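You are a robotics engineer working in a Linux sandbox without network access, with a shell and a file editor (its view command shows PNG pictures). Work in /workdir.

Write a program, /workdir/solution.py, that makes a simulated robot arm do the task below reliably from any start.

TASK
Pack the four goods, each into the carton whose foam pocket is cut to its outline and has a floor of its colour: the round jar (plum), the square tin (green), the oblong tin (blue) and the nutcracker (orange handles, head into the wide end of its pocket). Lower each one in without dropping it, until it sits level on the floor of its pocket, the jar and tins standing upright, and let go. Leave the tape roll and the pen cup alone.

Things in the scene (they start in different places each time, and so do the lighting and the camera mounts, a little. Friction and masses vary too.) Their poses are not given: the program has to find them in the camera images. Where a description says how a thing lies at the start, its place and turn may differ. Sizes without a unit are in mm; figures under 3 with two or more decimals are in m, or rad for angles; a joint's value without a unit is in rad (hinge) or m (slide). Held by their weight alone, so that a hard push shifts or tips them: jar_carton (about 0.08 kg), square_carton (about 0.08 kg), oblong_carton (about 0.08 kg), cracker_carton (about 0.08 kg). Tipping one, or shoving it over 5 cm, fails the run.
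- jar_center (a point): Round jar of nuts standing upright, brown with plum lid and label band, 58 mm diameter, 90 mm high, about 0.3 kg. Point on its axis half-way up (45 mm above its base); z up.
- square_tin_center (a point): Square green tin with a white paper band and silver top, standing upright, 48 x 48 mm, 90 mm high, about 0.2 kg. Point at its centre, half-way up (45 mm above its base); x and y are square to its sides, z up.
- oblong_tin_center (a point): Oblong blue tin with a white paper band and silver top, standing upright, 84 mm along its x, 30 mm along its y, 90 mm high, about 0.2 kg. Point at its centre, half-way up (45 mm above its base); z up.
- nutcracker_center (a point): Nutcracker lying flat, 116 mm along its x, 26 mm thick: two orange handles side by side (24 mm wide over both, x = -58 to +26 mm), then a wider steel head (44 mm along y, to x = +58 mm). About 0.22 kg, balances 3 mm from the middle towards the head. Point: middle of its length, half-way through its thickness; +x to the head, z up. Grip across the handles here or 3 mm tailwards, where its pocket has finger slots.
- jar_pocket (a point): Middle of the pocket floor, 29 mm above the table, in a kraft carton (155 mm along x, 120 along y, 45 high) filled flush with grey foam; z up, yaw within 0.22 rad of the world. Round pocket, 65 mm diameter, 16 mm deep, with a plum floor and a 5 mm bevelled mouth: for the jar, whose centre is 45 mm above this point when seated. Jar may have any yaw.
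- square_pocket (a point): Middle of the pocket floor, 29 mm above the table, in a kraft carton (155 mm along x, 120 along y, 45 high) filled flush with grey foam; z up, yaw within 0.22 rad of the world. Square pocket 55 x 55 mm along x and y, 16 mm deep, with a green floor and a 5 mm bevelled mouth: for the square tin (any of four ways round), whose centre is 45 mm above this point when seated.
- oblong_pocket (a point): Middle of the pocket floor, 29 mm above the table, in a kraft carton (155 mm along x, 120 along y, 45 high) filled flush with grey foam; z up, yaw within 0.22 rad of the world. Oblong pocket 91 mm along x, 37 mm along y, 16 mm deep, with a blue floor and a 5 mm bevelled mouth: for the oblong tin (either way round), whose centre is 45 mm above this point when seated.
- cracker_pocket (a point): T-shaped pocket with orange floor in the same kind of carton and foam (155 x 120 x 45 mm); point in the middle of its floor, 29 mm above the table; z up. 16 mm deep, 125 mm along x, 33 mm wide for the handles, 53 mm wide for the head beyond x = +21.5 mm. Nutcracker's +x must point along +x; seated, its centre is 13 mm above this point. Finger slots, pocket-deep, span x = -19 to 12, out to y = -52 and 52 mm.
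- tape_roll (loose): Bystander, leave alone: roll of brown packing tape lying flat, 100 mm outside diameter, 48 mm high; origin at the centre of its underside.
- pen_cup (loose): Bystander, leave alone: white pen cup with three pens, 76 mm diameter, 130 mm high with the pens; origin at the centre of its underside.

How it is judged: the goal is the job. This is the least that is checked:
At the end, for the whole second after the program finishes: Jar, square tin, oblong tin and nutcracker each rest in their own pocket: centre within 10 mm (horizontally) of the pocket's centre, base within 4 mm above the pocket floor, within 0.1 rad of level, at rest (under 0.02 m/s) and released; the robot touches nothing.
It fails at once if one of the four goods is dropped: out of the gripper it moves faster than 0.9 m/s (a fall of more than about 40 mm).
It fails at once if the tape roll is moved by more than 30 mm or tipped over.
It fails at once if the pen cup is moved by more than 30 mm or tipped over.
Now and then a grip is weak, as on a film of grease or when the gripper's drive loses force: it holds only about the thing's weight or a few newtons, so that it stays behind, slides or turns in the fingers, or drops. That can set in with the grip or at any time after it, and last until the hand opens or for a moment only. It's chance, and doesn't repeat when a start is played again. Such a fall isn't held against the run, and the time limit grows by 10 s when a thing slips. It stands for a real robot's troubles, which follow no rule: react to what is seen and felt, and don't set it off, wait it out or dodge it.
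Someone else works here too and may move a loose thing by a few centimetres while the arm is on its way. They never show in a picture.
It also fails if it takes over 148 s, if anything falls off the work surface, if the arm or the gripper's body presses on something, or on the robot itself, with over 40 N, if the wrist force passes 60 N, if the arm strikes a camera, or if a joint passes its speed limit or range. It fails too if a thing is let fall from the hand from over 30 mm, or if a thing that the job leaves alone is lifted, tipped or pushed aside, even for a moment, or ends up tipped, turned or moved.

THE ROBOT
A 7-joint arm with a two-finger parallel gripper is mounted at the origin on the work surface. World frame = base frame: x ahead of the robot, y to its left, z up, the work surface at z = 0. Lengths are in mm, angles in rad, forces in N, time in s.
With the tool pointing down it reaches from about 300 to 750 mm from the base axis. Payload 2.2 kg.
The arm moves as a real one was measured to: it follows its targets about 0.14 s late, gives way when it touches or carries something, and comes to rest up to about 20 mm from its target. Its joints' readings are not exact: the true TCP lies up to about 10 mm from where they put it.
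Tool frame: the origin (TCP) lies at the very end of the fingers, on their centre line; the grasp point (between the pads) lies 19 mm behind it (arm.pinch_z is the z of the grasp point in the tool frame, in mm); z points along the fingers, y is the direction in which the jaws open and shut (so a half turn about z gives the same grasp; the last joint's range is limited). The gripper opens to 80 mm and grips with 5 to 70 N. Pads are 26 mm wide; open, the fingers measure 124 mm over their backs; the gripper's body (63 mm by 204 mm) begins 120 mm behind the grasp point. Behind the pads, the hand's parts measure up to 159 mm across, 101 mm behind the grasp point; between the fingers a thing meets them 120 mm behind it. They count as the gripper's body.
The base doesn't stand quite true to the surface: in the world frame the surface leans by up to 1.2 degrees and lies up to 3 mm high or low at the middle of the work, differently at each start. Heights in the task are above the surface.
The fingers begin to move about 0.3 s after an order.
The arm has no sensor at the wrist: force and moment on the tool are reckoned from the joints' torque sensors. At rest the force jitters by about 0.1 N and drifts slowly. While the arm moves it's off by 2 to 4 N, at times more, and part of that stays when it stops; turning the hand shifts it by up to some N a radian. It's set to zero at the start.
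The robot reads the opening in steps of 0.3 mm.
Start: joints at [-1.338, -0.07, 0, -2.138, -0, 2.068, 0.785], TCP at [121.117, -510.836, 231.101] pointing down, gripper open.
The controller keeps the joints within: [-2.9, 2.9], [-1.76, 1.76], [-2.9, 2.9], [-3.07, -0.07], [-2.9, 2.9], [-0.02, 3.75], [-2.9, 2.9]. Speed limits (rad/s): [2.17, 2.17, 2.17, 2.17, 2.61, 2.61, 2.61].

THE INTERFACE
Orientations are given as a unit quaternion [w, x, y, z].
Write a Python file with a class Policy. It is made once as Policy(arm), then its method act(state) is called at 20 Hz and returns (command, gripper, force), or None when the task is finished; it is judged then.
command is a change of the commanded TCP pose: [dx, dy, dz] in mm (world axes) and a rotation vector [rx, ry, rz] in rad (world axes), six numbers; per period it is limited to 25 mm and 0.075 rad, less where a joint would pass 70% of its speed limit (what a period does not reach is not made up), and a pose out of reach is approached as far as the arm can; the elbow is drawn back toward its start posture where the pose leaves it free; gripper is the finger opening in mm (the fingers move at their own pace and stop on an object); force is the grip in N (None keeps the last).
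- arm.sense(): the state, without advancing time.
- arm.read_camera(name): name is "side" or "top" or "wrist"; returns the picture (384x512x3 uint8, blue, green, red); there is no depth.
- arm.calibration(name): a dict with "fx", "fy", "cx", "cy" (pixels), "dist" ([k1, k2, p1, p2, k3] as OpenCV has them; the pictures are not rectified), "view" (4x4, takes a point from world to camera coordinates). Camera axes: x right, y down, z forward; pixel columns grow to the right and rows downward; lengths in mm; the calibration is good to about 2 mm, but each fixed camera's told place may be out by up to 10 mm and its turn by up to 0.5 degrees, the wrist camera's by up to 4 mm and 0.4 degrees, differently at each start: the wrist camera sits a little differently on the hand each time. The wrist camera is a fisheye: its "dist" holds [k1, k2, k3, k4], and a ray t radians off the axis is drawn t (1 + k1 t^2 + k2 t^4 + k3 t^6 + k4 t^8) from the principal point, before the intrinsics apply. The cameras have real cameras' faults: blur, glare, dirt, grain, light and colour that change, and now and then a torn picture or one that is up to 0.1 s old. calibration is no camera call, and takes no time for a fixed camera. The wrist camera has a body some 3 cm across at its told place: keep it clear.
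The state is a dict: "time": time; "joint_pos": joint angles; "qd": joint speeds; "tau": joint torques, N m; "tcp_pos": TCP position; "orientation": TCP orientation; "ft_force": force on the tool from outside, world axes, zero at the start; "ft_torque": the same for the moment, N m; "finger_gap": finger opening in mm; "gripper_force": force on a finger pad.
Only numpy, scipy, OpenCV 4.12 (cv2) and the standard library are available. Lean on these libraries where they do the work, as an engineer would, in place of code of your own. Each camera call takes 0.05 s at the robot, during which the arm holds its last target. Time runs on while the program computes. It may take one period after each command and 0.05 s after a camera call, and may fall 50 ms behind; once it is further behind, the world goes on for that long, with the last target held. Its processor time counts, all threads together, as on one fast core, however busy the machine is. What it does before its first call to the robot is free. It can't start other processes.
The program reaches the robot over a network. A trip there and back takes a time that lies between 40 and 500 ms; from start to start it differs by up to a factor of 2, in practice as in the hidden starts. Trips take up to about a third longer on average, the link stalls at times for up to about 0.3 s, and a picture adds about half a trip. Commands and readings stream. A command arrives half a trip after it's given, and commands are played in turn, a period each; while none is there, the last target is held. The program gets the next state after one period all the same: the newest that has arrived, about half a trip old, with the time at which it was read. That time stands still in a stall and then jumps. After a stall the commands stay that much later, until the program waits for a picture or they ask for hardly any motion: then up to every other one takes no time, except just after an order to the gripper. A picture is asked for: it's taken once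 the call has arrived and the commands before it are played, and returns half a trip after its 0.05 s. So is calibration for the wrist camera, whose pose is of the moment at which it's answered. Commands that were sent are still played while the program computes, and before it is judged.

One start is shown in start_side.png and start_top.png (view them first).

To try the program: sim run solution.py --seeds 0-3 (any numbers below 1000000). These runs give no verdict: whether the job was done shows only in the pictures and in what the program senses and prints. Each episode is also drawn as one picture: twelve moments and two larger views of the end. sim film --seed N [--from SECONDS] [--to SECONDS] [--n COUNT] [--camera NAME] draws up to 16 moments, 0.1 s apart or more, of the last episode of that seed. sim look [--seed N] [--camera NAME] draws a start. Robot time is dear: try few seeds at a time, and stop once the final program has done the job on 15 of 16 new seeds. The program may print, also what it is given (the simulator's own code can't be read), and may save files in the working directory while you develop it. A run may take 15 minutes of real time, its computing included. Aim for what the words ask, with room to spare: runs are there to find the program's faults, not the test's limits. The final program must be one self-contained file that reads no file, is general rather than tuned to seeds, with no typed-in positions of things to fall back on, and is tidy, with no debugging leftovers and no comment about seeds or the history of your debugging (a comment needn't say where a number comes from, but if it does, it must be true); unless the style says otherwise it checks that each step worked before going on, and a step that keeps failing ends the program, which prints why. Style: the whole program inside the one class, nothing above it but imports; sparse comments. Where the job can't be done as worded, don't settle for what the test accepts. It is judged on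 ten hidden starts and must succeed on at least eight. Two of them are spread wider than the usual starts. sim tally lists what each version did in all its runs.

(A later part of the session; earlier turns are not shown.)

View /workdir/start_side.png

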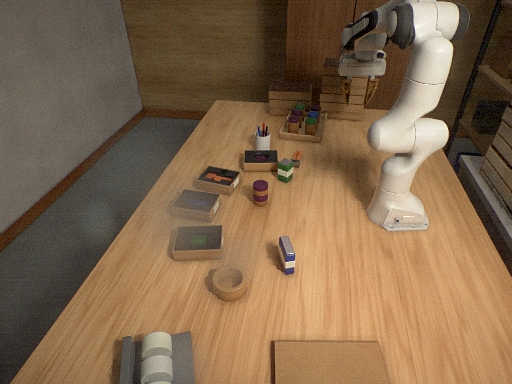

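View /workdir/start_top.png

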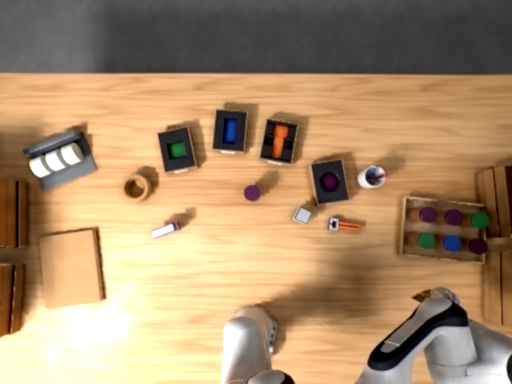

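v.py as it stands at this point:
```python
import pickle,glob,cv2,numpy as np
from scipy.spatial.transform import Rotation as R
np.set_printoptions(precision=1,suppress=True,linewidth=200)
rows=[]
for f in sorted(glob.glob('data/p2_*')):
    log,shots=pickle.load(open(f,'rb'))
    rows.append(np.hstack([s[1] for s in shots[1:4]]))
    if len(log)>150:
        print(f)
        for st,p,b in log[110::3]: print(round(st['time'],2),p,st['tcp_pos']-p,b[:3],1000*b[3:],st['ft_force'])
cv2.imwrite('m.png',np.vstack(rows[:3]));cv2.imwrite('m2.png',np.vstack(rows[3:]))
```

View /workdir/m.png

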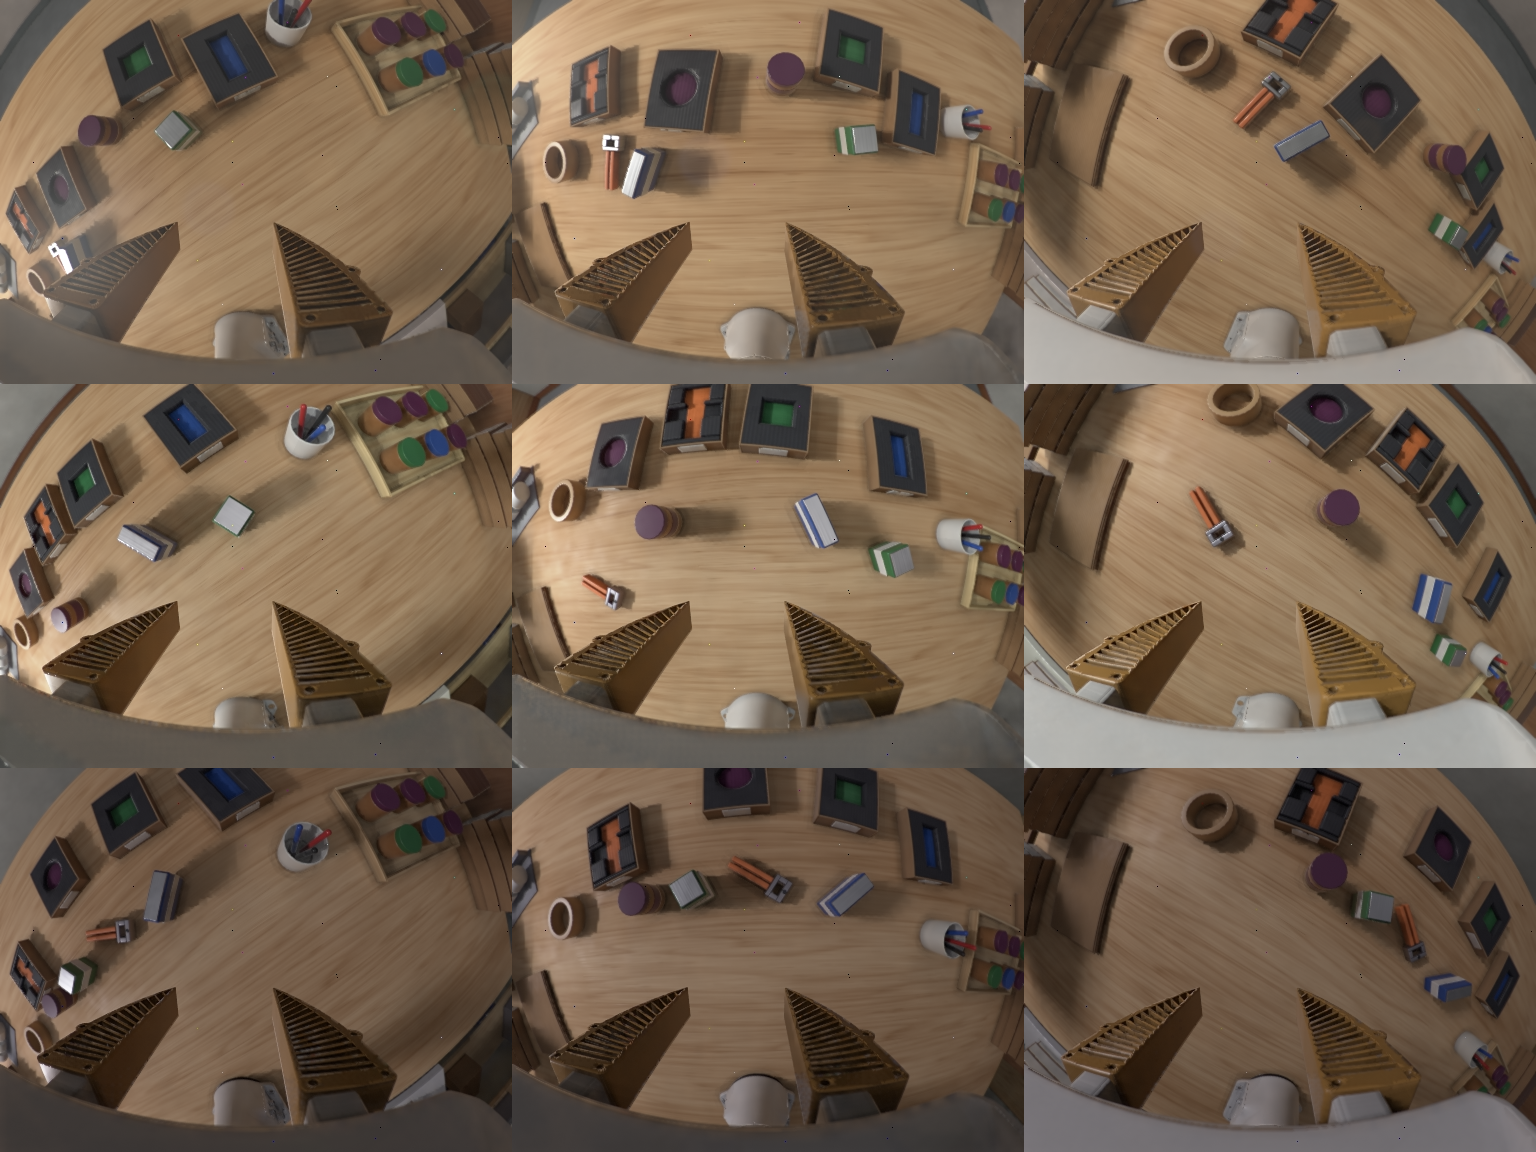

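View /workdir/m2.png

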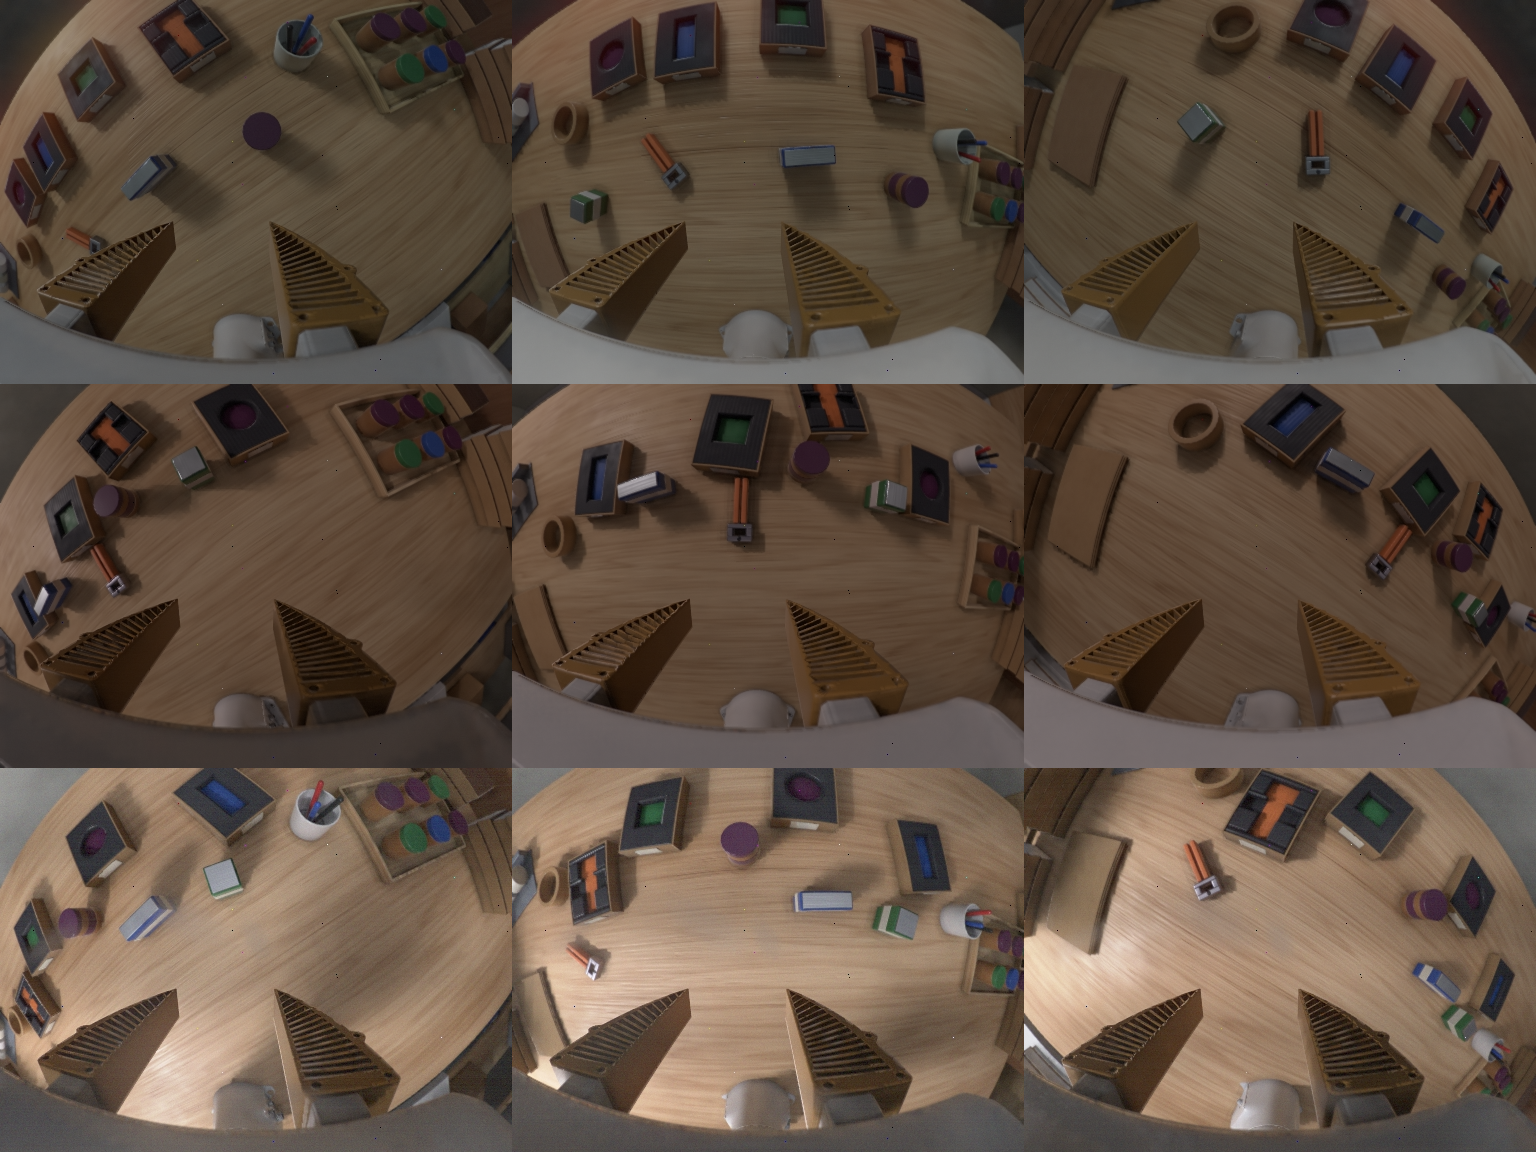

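```bash
cd /workdir; python3 -c "import matplotlib; print(matplotlib.__version__)"; cat > idn.py <<'E'
import pickle,glob,cv2,numpy as np
from scipy.spatial.transform import Rotation as R
np.set_printoptions(precision=1,suppress=True,linewidth=200)
DH=[(0,333,0),(0,0,-1),(0,316,1),(82.5,0,1),(-82.5,384,-1),(0,0,1),(88,0,1)]
def fk(q):
    T=np.eye(4);Z=[];O=[]
    for (a,d,al),t in zip(DH,q):
        A=np.eye(4);A[:3,:3]=R.from_euler('XZ',[al*np.pi/2,t]).as_matrix();A[:3,3]=np.array([a,0,0])+d*A[:3,2]
        T=T@A;Z.append(T[:3,2]);O.append(T[:3,3])
    return T,np.array(Z),np.array(O)
def jac(q,p):
    T,Z,O=fk(q); return np.vstack([np.cross(Z,p-O).T,Z.T])
if __name__=='__main__':
  log,shots=pickle.load(open(sorted(glob.glob('data/p2_*'))[3],'rb'))
  st=log[0][0];T,_,_=fk(st['joint_pos']);print(np.linalg.inv(T)@np.r_[st['tcp_pos'],1])
  for i in range(116,len(log),2):
    st,p,b=log[i]; _,p,b=log[i-1]
    o=st['orientation'];r=R.from_quat([*o[1:],o[0]])
    e=np.r_[p+b[:3]-st['tcp_pos'],(R.from_rotvec(b[3:])*R.from_euler('x',np.pi)*r.inv()).as_rotvec()]
    J=jac(st['joint_pos'],st['tcp_pos'])
    print(i,1000*np.linalg.pinv(J)@e,1000*st['qd'],np.round(st['joint_pos'],2) if i==116 else '')
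E
python3 idn.py
```

```text
[ -0.   -0.  312.3   1. ]
116 [-23.2 121.8   5.9 115.6 -38.9  -3.  120.3] [ -63.8  787.9 -112.8  645.4 -156.5   43.   568.2] [ 0.2 -0.2  0.2 -2.2  0.1  2.1  1. ]
118 [ -7.8  67.8   3.2  76.3 -31.2  -8.9  72.8] [   0.2  594.4 -109.6  507.1  -94.1    1.8  374.5] 
120 [  0.4  18.1   4.   35.4 -25.3 -10.8  46.2] [  0.2 318.3 -47.2 274.7 -25.6   0.3 144.5] 
122 [  2.8  -2.    4.5  17.6 -24.2 -11.   36.9] [ -0.4  97.  -12.2  96.4  -3.1  -0.4  58. ] 
124 [  3.7  -4.5   5.5  18.1 -29.3 -13.9  41.2] [ 14.6   4.6  -7.2  39.7 -31.4   2.5  69.6] 
126 [  4.   -5.4   5.8  18.  -31.3 -16.8  42. ] [ 51.8   1.9 -28.6  43.6 -54.7   1.   88.7] 
128 [  3.6  -6.2   5.4  16.7 -31.  -19.9  39.7] [ 73.1   0.  -44.8  37.5 -57.4   0.1  84.8] 
130 [  2.9  -7.1   4.6  15.1 -29.6 -23.   36.4] [ 74.4   0.2 -50.7  26.1 -49.3   0.   67.2] 
132 [  2.2  -8.    3.8  13.6 -27.7 -25.5  32.9] [ 67.2  -0.3 -54.3  18.5 -35.6 -14.   42.7] 
134 [  1.9  -9.    3.3  12.3 -26.4 -26.5  30.8] [ 60.5   0.2 -55.2  13.2 -24.1 -24.2  23.2] 
136 [  1.8  -9.9   3.1  10.9 -25.1 -26.1  29.2] [ 54.3   0.4 -56.    6.7 -12.6 -26.    7.2] 
138 [  1.9 -11.    3.2   9.7 -24.4 -25.6  28.5] [ 50.5   0.4 -57.3   3.   -6.7 -22.2   0.2] 
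140 [  2.  -12.    3.3   8.7 -23.9 -24.7  28. ] [ 49.4   0.9 -53.7  -0.4  -2.8 -15.5   0.5] 
142 [  2.2 -13.    3.4   7.8 -23.6 -24.   27.6] [ 48.5  -0.6 -50.7  -0.6  -0.9 -11.   -0.2] 
144 [  2.3 -14.    3.5   6.9 -23.4 -23.3  27.2] [ 48.2  -0.2 -48.4  -1.2  -1.3  -6.3   0.3] 
146 [  3.4 -15.8   4.7   4.9 -23.2 -22.5  29.6] [ 48.5  -0.6 -43.6  -0.3   0.1  -4.2  -0.1] 
148 [  4.7 -18.4   6.1   1.7 -22.9 -21.6  32.6] [ 53.2   0.3 -32.1   1.3   0.6  -5.5  18. ] 
150 [  3.7 -18.9   5.    1.2 -23.  -21.   30.9] [ 60.7   0.5 -26.6   0.3   0.   -5.2  28.4] 
152 [  2.2 -18.8   3.4   1.2 -23.2 -20.8  28.5] [ 55.2  -0.5 -34.6   0.7   0.5  -1.5  16.7] 
154 [  1.7 -19.9   2.9   0.1 -23.1 -20.4  27.6] [ 44.1  -0.1 -41.2   0.1  -1.5  -0.8   3.5] 
156 [  1.7 -22.1   2.9  -2.3 -23.  -19.6  27.4] [ 36.9  -0.3 -41.9  -0.3  -0.2   0.2  -0.4] 
158 [  1.8 -24.3   3.   -4.6 -22.9 -18.9  27.1] [ 34.8  -1.6 -40.5   1.    0.   -0.6  -0.1] 
160 [  2.1 -26.1   3.3  -7.  -22.8 -18.   26.9] [ 34.6  -5.9 -37.7  -0.7  -0.7  -1.8   0. ] 
162 [  2.2 -27.4   3.4  -9.3 -22.8 -16.9  26.7] [ 34.7  -9.  -35.1   1.1   1.   -4.5   0. ] 
164 [  2.2 -28.4   3.5 -11.6 -22.7 -15.5  26.6] [ 35.7 -10.6 -33.4   0.1  -0.1  -5.7   1.1] 
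166 [  2.2 -29.1   3.5 -13.9 -22.7 -14.1  26.4] [ 34.6  -9.6 -32.6  -0.   -0.6  -4.3  -0.2] 
168 [  2.1 -29.8   3.4 -16.2 -22.7 -12.6  26.3] [ 34.1  -6.5 -31.   -0.   -0.5  -4.   -0.3] 
170 [  2.  -30.6   3.4 -18.5 -22.6 -11.1  26.2] [ 31.4  -3.9 -30.    0.5  -1.   -1.6   0.1] 
172 [  1.9 -31.6   3.3 -20.8 -22.6  -9.8  26.1] [ 29.3  -0.1 -29.1  -0.   -1.8   0.3   0.6] 
174 [  1.9 -32.6   3.3 -23.2 -22.5  -8.4  26.1] [ 27.9   0.1 -28.6  -0.6  -1.3  -0.6  -0.9] 
176 [  1.9 -33.2   3.3 -25.9 -22.5  -5.8  26.1] [ 27.3  -1.1 -27.1  -7.6  -0.7   0.1  -0.1] 
178 [  2.  -31.1   3.4 -32.7 -22.8   4.8  26.3] [ 26.4   0.7 -26.3 -27.4  -1.    0.5  -0. ] 
180 [  2.1 -26.4   3.5 -41.5 -23.1  22.9  26.7] [ 25.   -0.5 -24.9 -63.7  -2.9   0.5  -0.3] 
182 [  2.2 -18.8   3.7 -47.3 -23.5  43.6  27.5] [  23.5    0.   -24.5 -135.6   -4.7  116.9    1.9] 
184 [  2.4  -7.8   3.9 -47.6 -24.1  56.7  28.4] [  22.6   -0.3  -23.2 -209.9   -8.6  241.9    6.7] 
186 [  2.5   6.3   4.1 -41.  -24.8  62.5  29.3] [  23.3   16.4  -21.  -244.   -11.1  313.9   11.2] 
188 [  2.6  19.6   4.1 -30.2 -25.4  62.2  30. ] [  23.7   76.9  -20.5 -222.6  -14.   339.3   12.8] 
190 [  2.8  29.    3.7 -20.  -26.   59.1  30.5] [  23.3  137.3  -20.6 -170.7  -12.6  328.3   12.4] 
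192 [  3.1  29.5   3.   -8.2 -26.4  46.8  30.9] [ 23.3 184.7 -21.2 -97.  -10.5 279.2   8.7] 
194 [  3.6  23.6   2.2  -0.1 -26.5  33.3  31.1] [ 22.2 189.  -21.1 -30.   -6.  200.2   3.1] 
196 [  4.1  12.5   1.6   5.5 -26.3  18.3  31.1] [ 20.4 139.9 -20.8   0.6   0.1 122.4   0.5] 
198 [  4.4   4.8   1.4   9.8 -26.2   8.1  31.1] [ 19.7  65.8 -19.8   0.3   0.3  52.7   0.3] 
200 [  4.5   1.2   1.3  13.6 -26.    1.9  30.9] [ 18.6  -3.8 -18.5   0.6  -0.4  -1.8   0.3] 
202 [  4.4  -0.6   1.2  16.  -25.8  -3.   30.6] [ 19.5  -1.2 -16.8  23.1   0.    0.6  -0. ] 
204 [  4.3  -2.4   1.1  16.2 -25.6  -7.8  30.3] [ 18.5   0.8 -15.9  37.7  -0.2   0.8   0.4] 
206 [  4.2  -4.1   1.1  15.3 -25.4 -12.6  30. ] [ 17.6   0.3 -16.1  38.4  -0.   -1.    0.3] 
208 [  4.1  -5.8   1.   14.  -25.1 -17.5  29.7] [ 15.3  -0.9 -15.8  30.1   0.5  -0.    0. ] 
210 [  4.   -7.6   1.   12.6 -24.8 -22.3  29.3] [ 14.8   0.3 -15.9  18.7  -0.2  -0.3   0.4] 
212 [  4.   -9.4   1.   11.6 -24.5 -27.   29. ] [ 14.6  -0.2 -15.6  12.5   0.6 -11.5  -0.2] 
214 [  3.9 -11.2   1.   10.5 -24.1 -29.2  28.6] [ 14.1  -0.  -14.6  11.4   0.2 -36.6   0.6] 
216 [  3.9 -13.    1.    9.2 -23.7 -29.6  28.1] [ 13.4   0.4 -13.7   9.5  -0.  -42.2   0.2] 
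218 [  3.9 -14.7   1.1   7.6 -23.2 -28.8  27.6] [ 13.2  -0.3 -13.4   7.5  -1.1 -38.2  -0.4] 
220 [  3.8 -16.5   1.1   6.  -22.7 -27.7  27.2] [ 12.4  -0.7 -12.2   6.8   0.2 -30.3   0.3] 
222 [  3.4 -17.8   0.8   5.  -22.3 -26.7  26. ] [ 12.   -0.5 -12.8   3.7  -0.1 -20.5   0.4] 
224 [  1.5 -17.2  -0.9   6.6 -21.8 -26.5  21.6] [  7.5   0.9 -17.9   6.4   0.4 -14.2   0.6] 
226 [  1.2 -17.2  -1.    6.5 -21.4 -25.9  18.6] [ -0.   -0.5 -28.3  10.9   0.4 -10.6   0.2] 
228 [  2.3 -18.5   0.2   4.7 -21.  -25.1  17.2] [  0.1   0.5 -24.1   9.7   0.9  -7.7  -0.1] 
230 [  2.8 -19.2   0.8   3.7 -20.6 -24.6  15.1] [ -0.1   0.4 -12.8   4.9  -0.   -2.8   0.2] 
232 [  3.  -19.8   1.1   2.9 -20.2 -24.4  12.9] [ 3.4 -0.3 -5.9  1.8 -0.1  0.2 -0.3] 
234 [  2.9 -20.5   1.2   2.3 -19.7 -24.2  10.6] [ 8.3 -0.1 -5.8  0.3  0.1  0.1  0.2] 
236 [  2.7 -21.1   1.1   1.6 -19.3 -24.    8.4] [10.5 -1.  -6.2 -1.9 -0.3  0.8 -0.4] 
238 [  2.4 -21.5   0.9   1.  -18.8 -23.9   6.1] [ 9.8 -2.5 -6.7  0.8  1.  -0.4 -0.3] 
240 [  2.1 -21.8   0.8   0.4 -18.3 -23.7   3.8] [ 9.  -3.3 -6.2  0.2 -0.1 -1.4 -0.3] 
242 [  1.8 -22.    0.6  -0.2 -17.8 -23.3   1.6] [ 7.3 -3.2 -7.9 -1.1 -0.8 -2.   0.1] 
244 [  1.6 -22.2   0.6  -0.8 -17.3 -23.   -0.7] [ 6.8 -3.1 -6.7 -0.3  0.1 -2.2  0.2] 
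246 [  1.4 -22.3   0.5  -1.4 -16.8 -22.6  -3. ] [ 5.8 -2.1 -6.4 -0.1 -0.7 -0.9 -0.1] 
248 [  1.3 -22.5   0.5  -2.  -16.3 -22.2  -5.3] [ 5.8  0.  -6.6  0.5  0.3 -1.1  0.6] 
250 [  1.2 -22.8   0.5  -2.6 -15.7 -21.8  -7.2] [ 5.7  0.1 -6.9 -0.8 -0.3  0.2 -9.4] 
Traceback (most recent call last):
  File "<string>", line 1, in <module>
    import matplotlib; print(matplotlib.__version__)
    ^^^^^^^^^^^^^^^^^
ModuleNotFoundError: No module named 'matplotlib'
```

```bash
cd /workdir; cat > idn2.py <<'E'
from idn import *
from scipy.optimize import least_squares
np.set_printoptions(precision=3)
D=[]
for f in sorted(glob.glob('data/p2_*')):
    log,shots=pickle.load(open(f,'rb'))
    if len(log)<150: continue
    ts=np.array([l[0]['time'] for l in log])
    for i in range(124,len(log)-1):
        st=log[i][0]; _,p,b=log[i-1]
        o=st['orientation'];r=R.from_quat([*o[1:],o[0]])
        e=np.r_[(p+b[:3]-st['tcp_pos'])/1e3,(R.from_rotvec(b[3:])*R.from_euler('x',np.pi)*r.inv()).as_rotvec()]
        J=jac(st['joint_pos'],st['tcp_pos']);J[:3]/=1e3
        D.append((e,J,st['qd'],st['tau']))
Kq=np.diag([40,30,50,25,35,25,10.])
for kx in (400,750):
 for off in (0,.2053):
  T=[];V=[]
  for e,J,qd,tau in D:
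    Jf=J.copy(); Jf[:3]+=np.cross(J[3:].T,[0,0,off]).T
    K=Kq+Jf.T@np.diag([kx]*3+[15]*3)@Jf
    T.append(K@(np.linalg.pinv(J)@e-.15*qd));V.append(qd)
  T=np.array(T);V=np.array(V)
  print(kx,off)
  for j in range(7):
    p=(V[:,j]>.004)&(V[:,j]<.06);n=(V[:,j]<-.004)&(V[:,j]>-.06)
    print(j+1,p.sum(),n.sum(),np.array([T[p,j].mean(),T[p,j].std(),T[n,j].mean(),T[n,j].std()]))
E
python3 idn2.py 2>/dev/null
```

```text
400 0
1 438 0 [-0.606  0.302    nan    nan]
2 16 93 [-0.06   2.869 -2.088  0.53 ]
3 0 494 [   nan    nan -0.245  0.205]
4 115 71 [ 1.533  0.864 -0.505  1.266]
5 0 112 [   nan    nan -1.232  0.06 ]
6 41 129 [ 0.798  0.285 -0.686  0.145]
7 95 8 [ 0.442  0.023 -0.357  0.022]
400 0.2053
1 438 0 [0.257 0.193   nan   nan]
2 16 93 [ 0.303  2.744 -2.651  0.466]
3 0 494 [  nan   nan 0.62  0.219]
4 115 71 [ 1.607  0.541 -0.455  0.905]
5 0 112 [   nan    nan -0.994  0.039]
6 41 129 [ 0.69   0.144 -0.404  0.076]
7 95 8 [ 0.442  0.023 -0.356  0.022]
750 0
1 438 0 [-1.009  0.427    nan    nan]
2 16 93 [-0.128  5.097 -3.129  1.029]
3 0 494 [   nan    nan -0.653  0.327]
4 115 71 [ 2.671  1.445 -0.54   2.108]
5 0 112 [   nan    nan -1.404  0.107]
6 41 129 [ 0.871  0.68  -0.781  0.373]
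7 95 8 [ 0.442  0.023 -0.357  0.022]
750 0.2053
1 438 0 [0.609 0.286   nan   nan]
2 16 93 [ 0.552  4.86  -4.183  0.886]
3 0 494 [  nan   nan 0.97  0.335]
4 115 71 [ 2.81   0.85  -0.446  1.441]
5 0 112 [   nan    nan -0.959  0.037]
6 41 129 [ 0.668  0.167 -0.253  0.098]
7 95 8 [ 0.442  0.024 -0.355  0.021]
```

```bash
cd /workdir; cat > probe3.py <<'E'
import numpy as np, cv2, pickle, time
from scipy.spatial.transform import Rotation as R
class Policy:
    DH=[(0,.333,0),(0,0,-1),(0,.316,1),(.0825,0,1),(-.0825,.384,-1),(0,0,1),(.088,0,1)]
    def __init__(s,arm):
        s.arm=arm; s.g=s.run(); s.log=[]; s.shots=[]; s.ref=np.zeros(3); s.bias=np.zeros(6); s.s=np.zeros(7); s.R=R.identity(); s.tag=''
    def act(s,st):
        s.st=st; s.log.append((dict(st),s.ref.copy(),s.bias.copy(),s.R.as_quat(),s.s.copy(),s.tag))
        try: return next(s.g)
        except StopIteration:
            pickle.dump((s.log,s.shots),open('data/p3_%d.pkl'%int(time.time()*1000%1e9),'wb')); return None
    def shot(s,n):
        im=s.arm.read_camera(n); st=s.arm.sense(); s.shots.append((n,im,s.c,dict(st)))
    def jac(s):
        r=np.eye(3);p=np.zeros(3);Z=[];O=[]
        for (a,d,al),t in zip(s.DH,s.st['joint_pos']):
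            p=p+a*r[:,0]; r=r@R.from_euler('XZ',[al*np.pi/2,t]).as_matrix(); p=p+d*r[:,2]; Z.append(r[:,2]);O.append(p)
        Z=np.array(Z);O=np.array(O)
        return [np.vstack([np.cross(Z,p+l*Z[-1]-O).T,Z.T]) for l in (.3123,.107)]
    def step(s,p,r):
        d=np.r_[p-s.ref,(r*s.R.inv()).as_rotvec()]
        s.ref=p; s.R=r
        s.lag=s.lag[1:]+[(s.lag[-1]+d)*.72]
        s.ds=s.ds[1:]+[d]
        owed=s.lag[0]+sum(s.ds[1:])
        q=s.st['orientation']; e=np.r_[p-s.st['tcp_pos'],(r*R.from_quat([*q[1:],q[0]]).inv()).as_rotvec()]-owed
        n=np.linalg.norm(owed[:3])
        if n>1.5: e[:3]-=owed[:3]*(e[:3]@owed[:3])/n**2
        db=s.ki*.05*e/(1+(n/15)**2+(np.linalg.norm(owed[3:])/.03)**2)
        s.bias+=db
        J,Jf=s.jac(); U=np.array([1e3]*3+[1]*3)
        K=np.diag([40,30,50,25,35,25,10.])+Jf.T@np.diag([400]*3+[15]*3)@Jf
        s.s=np.clip(s.s+np.linalg.pinv(J)@((d+db*s.thru)/U)/s.eps,-1,1)
        o=s.bias+U*(J@np.linalg.solve(K,s.f*s.s))
        tp=p+o[:3]; tr=R.from_rotvec(o[3:])*r
        c=np.r_[tp-s.cp,(tr*s.cr.inv()).as_rotvec()]
        c/=max(1,np.linalg.norm(c[:3])/24,np.linalg.norm(c[3:])/.07)
        s.cp=s.cp+c[:3]; s.cr=R.from_rotvec(c[3:])*s.cr
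        return c,80,20
    def move(s,p,yaw,n,h):
        p=np.array(p,float); Rt=R.from_euler('z',yaw)*R.from_euler('x',np.pi)
        p0,r0=s.ref,s.R; dr=(Rt*r0.inv()).as_rotvec()
        for i in range(1,n+1):
            x=i/n; v=x*x*(3-2*x)
            yield s.step(p0+(p-p0)*v,R.from_rotvec(dr*v)*r0)
        for i in range(h): yield s.step(p,Rt)
    def run(s):
        st=s.st
        s.ref=s.cp=np.array(st['tcp_pos']); q=st['orientation']; s.R=s.cr=R.from_quat([*q[1:],q[0]]); s.lag=[np.zeros(6)]*3; s.ds=[np.zeros(6)]*3
        s.ki=2.5;s.thru=0;s.eps=.001; s.f=.85*np.array([.3,1.5,.3,1.05,.8,.55,.4])
        s.c=s.arm.calibration('wrist')
        T=np.eye(4);T[:3,:3]=s.R.as_matrix();T[:3,3]=s.ref; s.c['mount']=s.c['view']@T
        s.shot('wrist')
        for az,n in ((-.6,32),(0,22),(.6,22)):
            yield from s.move((450*np.cos(az),450*np.sin(az),290),az,n,9)
            s.shot('wrist')
        for s.thru,s.eps in ((0,.001),(1,.002)):
          for x,y,yaw in ((450,200,1.),(620,-150,0)):
            for s.tag,p,n,h in (('go',(x,y,220),35,16),('side',(x-4,y+3,220),5,16),('down',(x-4,y+3,175),16,16),('side',(x-1,y+1,175),5,14),('slow',(x-1,y+1,150),20,8)):
                yield from s.move(p,yaw,n,h)
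E
sim run probe3.py --seeds 8 | head -3
cat > v.py <<'E'
import pickle,glob,cv2,numpy as np
from scipy.spatial.transform import Rotation as R
np.set_printoptions(precision=1,suppress=True,linewidth=200)
log,shots=pickle.load(open(sorted(glob.glob('data/p3_*'))[-1],'rb'))
for st,p,b,q,s,tag in log[135::4]:
    o=st['orientation'];r=R.from_quat([*o[1:],o[0]])
    print(tag,round(st['time'],1),round(p[2]),st['tcp_pos']-p,(1000*(r*R.from_quat(q).inv()).as_rotvec()).round(),b[:3],s)
E
python3 v.py
```

```text
seed 8: ran (37.88 s)
  peaks (forces smoothed over 0.04 s; joint_speed as a share of its limit): {'wrist_N': 1.63, 'joint_speed': 0.31}; upsets: ['jar was moved 16 mm at 14.3 s']
seed 8 drawn, picture: /workdir/pics/film_8_8.png
go 7.7 221 [-4.7 -0.1  3.9] [ -3.  -6. -40.] [ 3.2 -1.8  1.9] [-1.  1. -1.  1. -1.  1. -1.]
go 7.9 220 [ 1.3 -2.5  0.1] [ -2.  -4. -13.] [ 3.4 -1.2  1.6] [-1.  1. -1.  1. -1.  1. -1.]
go 8.1 220 [ 4.3 -3.1 -2.8] [-2. -2.  1.] [ 2.7 -0.3  1.6] [-1.  1. -1.  1. -1.  1. -1.]
go 8.3 220 [ 4.2 -1.5 -2.7] [-1. -2.  4.] [0.3 1.1 3.2] [-1.  1. -1.  1. -1.  1. -1.]
go 8.5 220 [ 3.8  0.4 -2.4] [-0. -2.  8.] [-1.7  1.5  4.6] [-1.  1. -1.  1. -1.  1. -1.]
side 8.7 220 [ 3.8  1.2 -2.2] [ 0. -2. 10.] [-3.5  1.   5.7] [-0.6  0.2 -0.5  0.2 -0.8  1.  -0.2]
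side 8.9 220 [ 6.7 -0.7 -1.8] [ 1. -3.  5.] [-4.5 -0.3  6.8] [ 1.  -1.   1.  -1.   0.5  1.   1. ]
side 9.1 220 [1.5 2.2 0.8] [ 2. -7. -4.] [-5.6 -1.4  7.2] [ 1.  -1.   1.  -1.   0.5  1.   1. ]
side 9.3 220 [-1.5  1.7  2.8] [  3. -11.  -6.] [-5.4 -2.7  6.3] [ 1.  -1.   1.  -1.   0.5  1.   1. ]
side 9.5 220 [-1.7 -0.4  2.2] [  3.  -9. -10.] [-4.5 -3.2  5. ] [ 1.  -1.   1.  -1.   0.5  1.   1. ]
side 9.7 220 [-1.8 -1.3  1.9] [  4.  -7. -12.] [-3.7 -2.8  3.9] [ 1.  -1.   1.  -1.   0.5  1.   1. ]
down 9.9 213 [-2.6 -1.1  8.8] [  3.  -5. -11.] [-2.7 -2.2  3.7] [ 1.   1.   1.  -1.   0.2  1.   1. ]
down 10.1 198 [-4.2 -0.9 18.4] [ -0.   6. -10.] [-1.8 -1.9  3.7] [ 1.   1.   1.  -1.  -0.5  1.   1. ]
down 10.3 182 [-3.4 -0.4 20.4] [-5. 18. -8.] [-0.8 -1.7  3.7] [ 1.  1.  1. -1. -1.  1.  1.]
down 10.5 175 [-0.9 -1.  10. ] [-10.  18.  -4.] [-0.2 -1.6  3.7] [ 1.  1.  1. -1. -1.  1.  1.]
down 10.7 175 [-0.2 -0.9 -1.3] [-11.  16.  -3.] [ 0.1 -1.1  3.7] [ 1.  1.  1. -1. -1.  1.  1.]
down 10.9 175 [ 0.9 -0.1 -2.8] [-7. 10. -2.] [ 0.  -0.8  5. ] [ 1.  1.  1. -1. -1.  1.  1.]
down 11.0 175 [ 1.8  0.5 -2.9] [-6.  6. -2.] [-0.7 -0.9  6.6] [ 1.  1.  1. -1. -1.  1.  1.]
down 11.3 175 [ 3.   1.1 -3. ] [-3.  2. -2.] [-1.7 -1.2  8.2] [ 1.  1.  1. -1. -1.  1.  1.]
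side 11.5 175 [ 0.7  3.1 -3. ] [-3.  0. -2.] [-2.9 -2.1  9.7] [-1.   1.  -1.   1.  -1.   0.3 -1. ]
side 11.7 175 [ 0.9  2.7 -2.8] [-2. -0.  7.] [-3.7 -3.3 11.1] [-1.   1.  -1.   1.  -1.   0.2 -1. ]
side 11.9 175 [ 3.8 -2.  -1.4] [ 0. -3. 19.] [-4.8 -3.7 12.3] [-1.   1.  -1.   1.  -1.   0.2 -1. ]
side 12.1 175 [ 5.1 -3.6  0.1] [ 2. -5. 20.] [-7.1 -2.3 12.8] [-1.   1.  -1.   1.  -1.   0.2 -1. ]
slow 12.3 175 [ 5.6 -3.4  1.9] [ 3. -8. 20.] [-9.8 -0.5 12.4] [-1.   1.  -1.   0.8 -1.   0.7 -1. ]
slow 12.5 171 [ 5.2 -2.6  6.3] [ 3. -9. 22.] [-12.5   1.1  11.9] [-1.   1.  -1.  -1.  -1.   1.  -0.9]
slow 12.7 164 [ 3.5 -1.3 12.4] [ 2. -7. 21.] [-14.6   2.   11.9] [-1.   1.  -0.9 -1.  -1.   1.  -0.7]
slow 12.9 157 [-3.1 -1.7 14.6] [-2.  4. 11.] [-15.2   2.6  11.9] [-1.   1.  -0.8 -1.  -1.   1.  -0.4]
slow 13.1 152 [-7.7 -1.9 14.9] [-5.  9. -1.] [-13.1   3.3  11.9] [-1.   1.  -0.7 -1.  -1.   1.  -0.2]
slow 13.3 150 [-9.7 -2.  11.7] [ -4.   7. -11.] [-9.1  4.2 11.9] [-1.   1.  -0.7 -1.  -1.   1.  -0.2]
slow 13.5 150 [-9.7 -2.   8.5] [ -2.   2. -15.] [-4.3  5.2  8.7] [-1.   1.  -0.7 -1.  -1.   1.  -0.2]
go 13.7 150 [-8.2 -0.3  7.9] [  1.  -5. -13.] [0.3 6.1 4.8] [-1.   0.8 -1.  -0.7 -1.   0.5  0.4]
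go 13.9 154 [-14.6  19.5   1.1] [ 4. -9. 40.] [1.9 6.5 2.9] [-1. -1. -1.  1. -1. -1.  1.]
go 14.1 162 [-31.2  56.6 -10.1] [  3.  -7. 144.] [2.1 6.6 2.7] [-1. -1. -1.  1. -1. -1.  1.]
go 14.3 172 [-44.5  92.9 -13.9] [  6. -11. 237.] [2.1 6.6 2.7] [-1. -1. -1.  1. -1. -1.  1.]
go 14.5 184 [-53.5 112.5 -16.5] [  9. -13. 295.] [2.1 6.6 2.6] [-1.  1. -1.  1. -1. -1.  1.]
go 14.7 195 [-58.6 117.7 -15.6] [ 11. -18. 315.] [2.1 6.6 2.6] [-1.  1. -1.  1. -1. -1.  1.]
go 14.9 206 [-56.3 112.4 -16.3] [  5. -18. 303.] [2.1 6.6 2.5] [-1.  1. -1.  1. -0. -1.  1.]
go 15.1 215 [-48.4  95.5 -17.6] [-10. -11. 265.] [2.1 6.6 2.5] [-1.  1. -1.  1.  1. -1.  1.]
go 15.3 219 [-35.4  67.  -13. ] [ -6.  -5. 177.] [2.2 6.6 2.4] [-1.  1. -1.  1.  1. -1.  1.]
go 15.5 220 [-16.6  29.8  -5.5] [ 0. -3. 65.] [2.3 6.7 2.4] [-1.  1. -1.  1.  1. -1.  1.]
go 15.7 220 [-2.6  5.4 -2.3] [-1. -0. -6.] [2.7 6.8 2.4] [-1.  1. -1.  1.  1. -1.  1.]
go 15.9 220 [ 2.3  1.3 -2.9] [ -2.   2. -27.] [2.2 6.8 3.3] [-1.  1. -1.  1.  1. -1.  1.]
go 16.1 220 [ 3.8  4.8 -2.6] [  2.   1. -31.] [0.7 5.7 4.7] [-1.  1. -1.  1.  1. -1.  1.]
side 16.3 220 [ 5.8  4.6 -2.3] [  6.  -0. -31.] [-1.4  3.1  6. ] [ 0.4 -1.  -0.8 -1.  -0.1  1.   1. ]
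side 16.5 220 [ 8.5  2.3 -2.2] [ 11.  -1. -32.] [-3.4  0.3  7. ] [ 1.  -1.  -0.4 -1.  -1.   1.   1. ]
side 16.7 220 [ 5.   1.1 -0.9] [  9.   0. -24.] [-6.4 -1.3  8. ] [ 1.  -1.  -0.4 -1.  -1.   1.   1. ]
side 16.9 220 [-0.9  1.   2.7] [ 3.  1. -8.] [-7.6 -1.9  7.8] [ 1.  -1.  -0.4 -1.  -1.   1.   1. ]
side 17.1 220 [-4.5 -0.2  4. ] [-2.  0.  6.] [-6.3 -2.2  6.1] [ 1.  -1.  -0.4 -1.  -1.   1.   1. ]
down 17.3 219 [-5.9 -0.7  3.8] [-4. -1. 14.] [-3.7 -2.   4.1] [ 1.  -0.7 -0.3 -1.  -0.9  1.   1. ]
down 17.5 210 [-5.7 -0.3 12.5] [-4. -2. 17.] [-1.1 -1.7  4.1] [ 0.8  1.   0.  -1.   0.4  1.   0.2]
down 17.6 193 [-5.5  0.  28.6] [-3. -2. 17.] [ 0.4 -1.7  4.1] [ 0.6  1.   0.6 -1.   1.   1.  -1. ]
down 17.9 179 [-1.3  0.2 31.1] [-1. -4. 20.] [ 1.2 -1.8  4.1] [ 0.4  1.   1.  -1.   1.   1.  -1. ]
down 18.1 175 [ 1.2 -0.8 17.7] [-1. -1. 26.] [ 1.3 -1.7  4.1] [ 0.3  1.   1.  -1.   1.   1.  -1. ]
down 18.3 175 [ 2.2 -1.4  1.7] [ 0.  2. 26.] [ 0.5 -1.2  4.1] [ 0.3  1.   1.  -1.   1.   1.  -1. ]
down 18.5 175 [ 2.1 -1.4 -2.7] [ 1.  3. 25.] [-0.6 -0.5  5. ] [ 0.3  1.   1.  -1.   1.   1.  -1. ]
down 18.7 175 [ 2.3 -1.6 -2.7] [ 2.  2. 25.] [-1.7  0.2  6.4] [ 0.3  1.   1.  -1.   1.   1.  -1. ]
side 18.9 175 [ 2.4 -1.3 -2.7] [ 3.  1. 18.] [-2.9  1.1  7.8] [ 0.1  1.   1.   0.6  1.   0.5 -1. ]
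side 19.1 175 [ 0.2  1.4 -2.7] [4. 0. 6.] [-3.4  1.   9.1] [-1.   1.   0.5  1.   1.  -1.  -1. ]
side 19.3 175 [ 0.6  2.  -2.4] [ 5. -1. -5.] [-3.9  0.5 10.4] [-1.   1.   0.5  1.   1.  -1.  -1. ]
side 19.5 175 [ 1.7  0.6 -0.1] [  5.  -3. -13.] [-4.6 -0.2 11.2] [-1.   1.   0.5  1.   1.  -1.  -1. ]
side 19.7 175 [2.1 0.  1.1] [  6.  -4. -15.] [-5.6 -0.3 10.9] [-1.   1.   0.5  1.   1.  -1.  -1. ]
slow 19.9 174 [2.1 0.5 2. ] [  8.  -4. -14.] [-6.7 -0.4 10.3] [-1.   1.   0.5  0.1  1.   0.6 -1. ]
slow 20.1 170 [2.  1.5 6.6] [  9.  -3. -13.] [-7.7 -0.8 10.1] [-1.   1.   0.7 -1.   1.   1.  -1. ]
slow 20.3 162 [ 1.8  2.4 12.9] [ 10.  -2. -12.] [-8.6 -1.5 10.1] [-1.   1.   0.9 -1.   1.   1.  -1. ]
slow 20.5 155 [-0.3  3.  14.4] [  9.  -1. -10.] [-9.  -2.6 10.1] [-1.  1.  1. -1.  1.  1. -1.]
slow 20.5 151 [-0.3  3.  19.1] [  9.  -1. -10.] [-8.9 -3.9 10.1] [-1.  1.  1. -1.  1.  1. -1.]
slow 20.9 150 [-4.4  2.2  8.2] [ 1. -0. -4.] [-7.6 -5.1 10.1] [-1.  1.  1. -1.  1.  1. -1.]
slow 21.1 150 [-5.6  1.3  4.9] [-3. -0. -2.] [-5.1 -6.   7.3] [-1.  1.  1. -1.  1.  1. -1.]
go 21.3 151 [-4.  -2.7  3.9] [ -5.  -1. -10.] [-2.5 -6.2  5.2] [ 0.1 -1.   1.  -1.   0.8  1.  -1. ]
go 21.5 155 [  8.2 -27.   -2.3] [ -5.  -2. -79.] [-1.9 -5.8  4.7] [ 1. -1.  1. -1. -1.  1. -1.]
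go 21.7 164 [ 28.6 -67.4 -11.8] [ -12.   -0. -185.] [-1.8 -5.7  4.6] [ 1. -1.  1. -1. -1.  1. -1.]
go 21.9 175 [  48.9 -101.5  -21.7] [ -21.    5. -268.] [-1.8 -5.7  4.6] [ 1. -1.  1. -1. -1.  1. -1.]
go 22.1 186 [  61.4 -116.3  -24.9] [ -19.    9. -317.] [-1.8 -5.7  4.6] [ 1. -1.  1. -1. -1.  1. -1.]
go 22.3 198 [  66.2 -118.8  -23.6] [ -18.    7. -336.] [-1.8 -5.7  4.6] [ 1. -1.  1. -1. -1.  1. -1.]
go 22.5 208 [  62.3 -109.7  -20.7] [ -24.   -2. -311.] [-1.9 -5.7  4.6] [ 1.  -1.   1.  -1.   1.  -0.2 -1. ]
go 22.7 216 [ 49.6 -89.1 -16.4] [ -36.  -11. -242.] [-2.  -5.8  4.6] [ 1. -1.  1. -1.  1. -1. -1.]
go 22.9 220 [ 28.1 -56.3  -9.5] [ -32.   -0. -151.] [-2.1 -5.8  4.5] [ 1. -1.  1. -1.  1. -1. -1.]
go 23.1 220 [  7.7 -21.8  -1.1] [-33.   3. -46.] [-2.  -5.7  4.2] [ 1.  -1.  -0.  -1.   1.   0.8 -1. ]
go 23.3 220 [-1.1 -6.1  1.8] [-34.   2.   9.] [-0.9 -4.9  3. ] [ 0.7 -1.  -1.  -1.   1.   1.  -1. ]
go 23.5 220 [-1.5 -6.5  0.8] [-31.   4.  27.] [ 0.3 -3.   2. ] [ 0.4 -1.  -1.  -1.   1.   1.  -0.8]
go 23.7 220 [ 0.6 -8.6 -0.6] [-16.   4.  29.] [0.7 0.6 1.9] [ 0.8 -1.  -0.8 -1.   1.   1.   1. ]
side 23.9 220 [ 4.4 -8.9 -1.6] [-0.  2. 20.] [1.3 3.8 2.4] [ 1. -1.  1. -1.  1.  1.  1.]
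side 24.1 220 [ 5.9 -6.  -1.9] [11. -1. 10.] [2.3 5.  3.2] [ 1.  -0.1  1.   1.  -0.3 -0.5  1. ]
side 24.3 220 [ 3.9  0.1 -1.9] [15. -2. -2.] [-0.   6.6  4.1] [ 1. -1.  1.  1. -1. -1.  1.]
side 24.5 220 [ 2.5  4.  -1.1] [ 16.  -2. -10.] [-1.6  5.6  5. ] [ 1. -1.  1.  1. -1. -1.  1.]
side 24.7 220 [0.8 6.2 0. ] [ 15.   2. -14.] [-2.5  3.1  5.3] [ 0.7 -1.   1.   0.2 -1.  -1.  -0.1]
down 24.9 218 [-0.9  6.5  2.4] [ 12.   6. -12.] [-2.5 -0.2  5.3] [-0.1 -0.6  0.6 -1.  -1.   1.  -1. ]
down 25.1 206 [-1.3  4.  15.3] [ 4.  6. -7.] [-2.1 -2.5  5.3] [-0.7  1.   0.6 -1.  -1.   1.  -1. ]
down 25.3 189 [-0.8 -0.  29.5] [-3.  2. -5.] [-1.8 -3.1  5.3] [-0.8  1.   0.9 -1.  -1.   1.  -1. ]
down 25.5 177 [-0.9 -3.1 31.1] [-6. -2. -3.] [-1.6 -2.8  5.3] [-0.8  1.   1.  -1.  -1.   1.  -1. ]
down 25.7 175 [-1.3 -4.1 16.2] [-6. -3. -0.] [-1.2 -1.4  5.3] [-0.4  1.   1.  -0.   0.3  0.8 -1. ]
down 25.9 175 [-1.5 -3.6  3.3] [-6. -0.  1.] [-0.5  0.5  4.7] [ 0.1  1.   1.   1.   1.   1.  -1. ]
down 26.1 175 [-1.6 -2.8 -0.3] [-6.  3.  2.] [0.3 2.1 4.6] [ 0.5  1.   1.   1.   1.   1.  -0.7]
down 26.3 175 [-0.3 -0.3  1.5] [-3. -1.  5.] [0.9 3.2 4.6] [ 0.7  1.   1.   1.   1.   1.  -0.3]
side 26.5 175 [-0.6  1.7  1.5] [-1. -2.  7.] [1.  3.1 3.9] [-0.   1.   0.2  1.   1.   1.  -0.6]
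side 26.7 175 [-1.7  3.7  1.2] [-0. -3.  8.] [0.5 2.5 3.2] [-1.   0.9 -1.   0.7  1.   1.  -0.8]
side 26.9 175 [-0.4  2.2  0.7] [ 1. -3.  3.] [0.9 1.  2.7] [-1.   1.  -1.   0.8  1.   0.7 -0.9]
side 27.1 175 [ 1.3 -1.  -0.3] [ 1. -1. -5.] [0.5 0.6 2.5] [-0.9  0.9 -0.9  0.6  1.   0.2 -1. ]
side 27.3 175 [ 1.7 -2.3 -1. ] [ 1.  1. -7.] [-0.2  1.5  2.8] [-0.3  0.3 -0.3  0.4  0.8 -0.3 -1. ]
slow 27.5 173 [ 1.6 -2.2  0.5] [ 1.  1. -7.] [-1.1  2.7  3.3] [ 0.4  0.5  0.5 -0.8  0.5  1.  -1. ]
slow 27.7 168 [ 0.8 -0.5  6. ] [ 2.  1. -4.] [-1.7  3.5  3.3] [ 1.   1.   1.  -1.  -0.1  1.  -0.8]
slow 27.9 161 [-0.4  1.7 12.7] [1. 1. 2.] [-1.9  3.3  3.3] [ 0.9  1.   1.  -1.  -0.8  1.  -0.6]
slow 28.1 154 [-1.7  3.  14.7] [2. 1. 5.] [-1.5  2.4  3.3] [ 0.5  1.   0.7 -1.  -1.   1.  -0.3]
slow 28.3 150 [-2.1  2.9 10.3] [2. 1. 5.] [-0.7  1.1  3.3] [-0.2  1.   0.1 -1.  -1.   1.   0.1]
slow 28.5 150 [-1.7  1.8  3.3] [3. 2. 2.] [ 0.3 -0.1  2.8] [-0.9  1.  -0.4 -0.9 -1.   1.   0.5]
slow 28.7 150 [-0.7  0.1 -0.5] [ 2.  3. -1.] [ 1.  -0.7  2.3] [-1.   1.  -0.5 -0.9 -1.   1.   1. ]
go 28.9 151 [-3.   5.6 -2.5] [ 1.  2. 17.] [ 1.2 -0.6  2.8] [-1.  -0.1 -1.   0.4 -1.  -1.   1. ]
go 29.1 157 [-16.6  33.9  -8.4] [ 0.  1. 99.] [ 1.2 -0.6  2.9] [-1. -1. -1.  1. -1. -1.  1.]
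go 29.3 166 [-35.6  73.5 -16.7] [ -1.  -0. 207.] [ 1.2 -0.6  3. ] [-1. -1. -1.  1. -1. -1.  1.]
go 29.5 178 [-48.9 103.9 -21.9] [ -1.  -2. 289.] [ 1.2 -0.6  3. ] [-1. -1. -1.  1. -1. -1.  1.]
go 29.7 189 [-55.  113.7 -21.7] [ -1.  -8. 325.] [ 1.1 -0.6  3. ] [-1.  1. -1.  1. -1. -1.  1.]
go 29.9 201 [-60.7 115.3 -17.2] [ -0. -17. 337.] [ 1.2 -0.6  3. ] [-1.  1. -1.  1. -1. -1.  1.]
go 30.1 211 [-54.9 101.3 -15.8] [ -9. -17. 301.] [ 1.2 -0.6  2.9] [-1.  1. -1.  1.  1. -1.  1.]
go 30.3 217 [-44.8  77.3 -15. ] [-25.  -9. 244.] [ 1.3 -0.5  2.9] [-1.  1. -1.  1.  1. -1.  1.]
go 30.5 220 [-27.9  43.2  -9.1] [-15.  -4. 136.] [ 1.5 -0.4  2.9] [-1.  1. -1.  1.  1. -1.  1.]
go 30.7 220 [-9.5  8.5 -3. ] [-13.  -3.  33.] [2.6 0.1 2.9] [-1.  1. -1.  1.  1. -1.  1.]
go 30.9 220 [-0.2 -5.4 -2. ] [-15.  -1. -10.] [4.1 1.  3.6] [-1.   1.  -0.5  1.   1.  -1.  -0.5]
go 31.1 220 [ 2.7 -4.1 -2.1] [-13.   1. -24.] [3.4 4.1 4.7] [-1.  -0.9  0.9 -0.1  1.  -1.  -1. ]
go 31.3 220 [ 3.9 -1.2 -0.7] [ -7.   1. -22.] [1.8 5.6 5.4] [-1.  -1.   1.  -1.   1.  -0.9 -1. ]
side 31.5 220 [ 7.4 -1.2 -0.9] [  2.   2. -19.] [0.8 5.1 5.8] [-0.4 -1.   1.  -1.   0.1  1.  -1. ]
side 31.7 220 [ 7.1  0.1 -0.1] [  8.   1. -10.] [-0.8  3.9  6.1] [-0.6 -1.   0.8 -1.  -1.   1.  -1. ]
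side 31.9 220 [3.7 2.3 0.6] [13.  1. -0.] [-3.5  3.2  6. ] [ 0.2 -1.   0.4 -1.  -1.   1.  -0.7]
side 32.1 220 [0.9 3.3 1.5] [16. -1.  6.] [-4.6  1.7  5.5] [ 1.  -1.  -0.4 -1.  -1.   1.   1. ]
side 32.3 220 [-1.4  3.3  1.4] [15. -3.  9.] [-4.6  0.   4.7] [ 1.  -0.4 -1.  -0.8 -1.   1.   1. ]
down 32.5 216 [-3.1  2.   4.9] [ 8. -3. 10.] [-3.6 -1.4  4.4] [ 1.  1. -1. -1. -1.  1.  1.]
down 32.7 202 [-3.3  0.3 18.6] [-1. -2.  7.] [-2.5 -1.9  4.4] [ 1.   1.  -0.9 -1.  -0.6  1.   1. ]
down 32.9 185 [-2.6 -0.7 31.2] [-7. -3.  2.] [-1.7 -1.9  4.4] [ 0.8  1.  -0.6 -1.   0.9  1.   0.8]
down 33.1 176 [-1.6 -0.7 27.8] [-7. -3. -1.] [-1.2 -1.7  4.4] [ 0.4  1.  -0.3 -1.   1.   1.   0. ]
down 33.3 175 [-0.7 -0.6  9.7] [-5. -1. -1.] [-0.7 -1.4  4.4] [-0.1  1.  -0.   0.6  1.  -0.1 -1. ]
down 33.5 175 [-0.5 -0.6 -1. ] [-3.  3. -1.] [-0.4 -1.1  4.3] [-0.5  1.   0.2  1.   1.  -0.4 -1. ]
down 33.7 175 [-0.  -0.4 -1.6] [-1.  3. -1.] [-0.2 -0.9  5.4] [-0.7  0.1  0.4  1.   1.  -0.7 -1. ]
down 33.9 175 [ 1.3 -0.6 -0.2] [ 0. -1. -1.] [-0.5 -0.6  5.9] [-0.7 -0.9  0.5  0.2  1.  -0.7 -1. ]
side 34.1 175 [-0.2  0.8  0.2] [ 2. -2. -1.] [-1.  -0.4  6. ] [-1.   1.   0.3  1.   0.9 -1.  -1. ]
side 34.3 175 [-1.1  1.9  0.3] [ 3. -3. -1.] [-1.2 -0.8  5.9] [-0.9  1.   0.1  1.   0.4 -1.  -0.9]
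side 34.5 175 [-0.9  1.6  1.4] [ 4. -2. -1.] [-0.9 -1.5  5.6] [-0.9  1.  -0.2  1.  -0.5 -1.  -0.8]
side 34.7 175 [-0.2  0.6  2.2] [ 5. -2. -3.] [-0.7 -2.   4.7] [-0.6  1.  -0.4  1.  -1.  -0.7 -0.6]
side 34.9 175 [ 0.  -0.4  1.7] [ 1. -1. -1.] [-0.6 -2.2  3.7] [-0.2  1.  -0.5  0.7 -1.   0.2 -0.4]
slow 35.1 172 [-0.1 -1.6  3.2] [-4.  2.  3.] [-0.7 -1.7  3.1] [-0.   1.  -0.3 -1.  -0.6  1.  -0.1]
slow 35.3 166 [-0.3 -1.6  8.3] [-5.  4.  5.] [-0.6 -1.   3.1] [-0.2  1.   0.  -1.   0.8  1.   0.1]
slow 35.5 159 [ 0.3 -1.  13. ] [-5.  3.  6.] [-0.6 -0.4  3.1] [-0.4  1.   0.3 -1.   1.   1.   0.4]
slow 35.7 153 [ 0.2 -0.3 12.6] [-3.  1.  7.] [-0.7 -0.1  3.1] [-0.7  1.   0.4 -1.   1.   1.   0.8]
slow 35.9 150 [-0.1 -0.3  7.4] [-2.  0.  6.] [-0.7  0.   3.1] [-0.8  1.   0.4 -1.   1.   1.   1. ]
slow 36.1 150 [-0.3 -0.2  1.1] [-2.  1. -0.] [-0.6  0.2  2.6] [-1.   1.   0.5 -1.   1.   1.   1. ]
slow 36.3 150 [-0.4 -0.1 -1.8] [-2.  1. -5.] [-0.5  0.3  3.1] [-1.   0.9  0.7 -0.5  1.   0.5  0. ]
```

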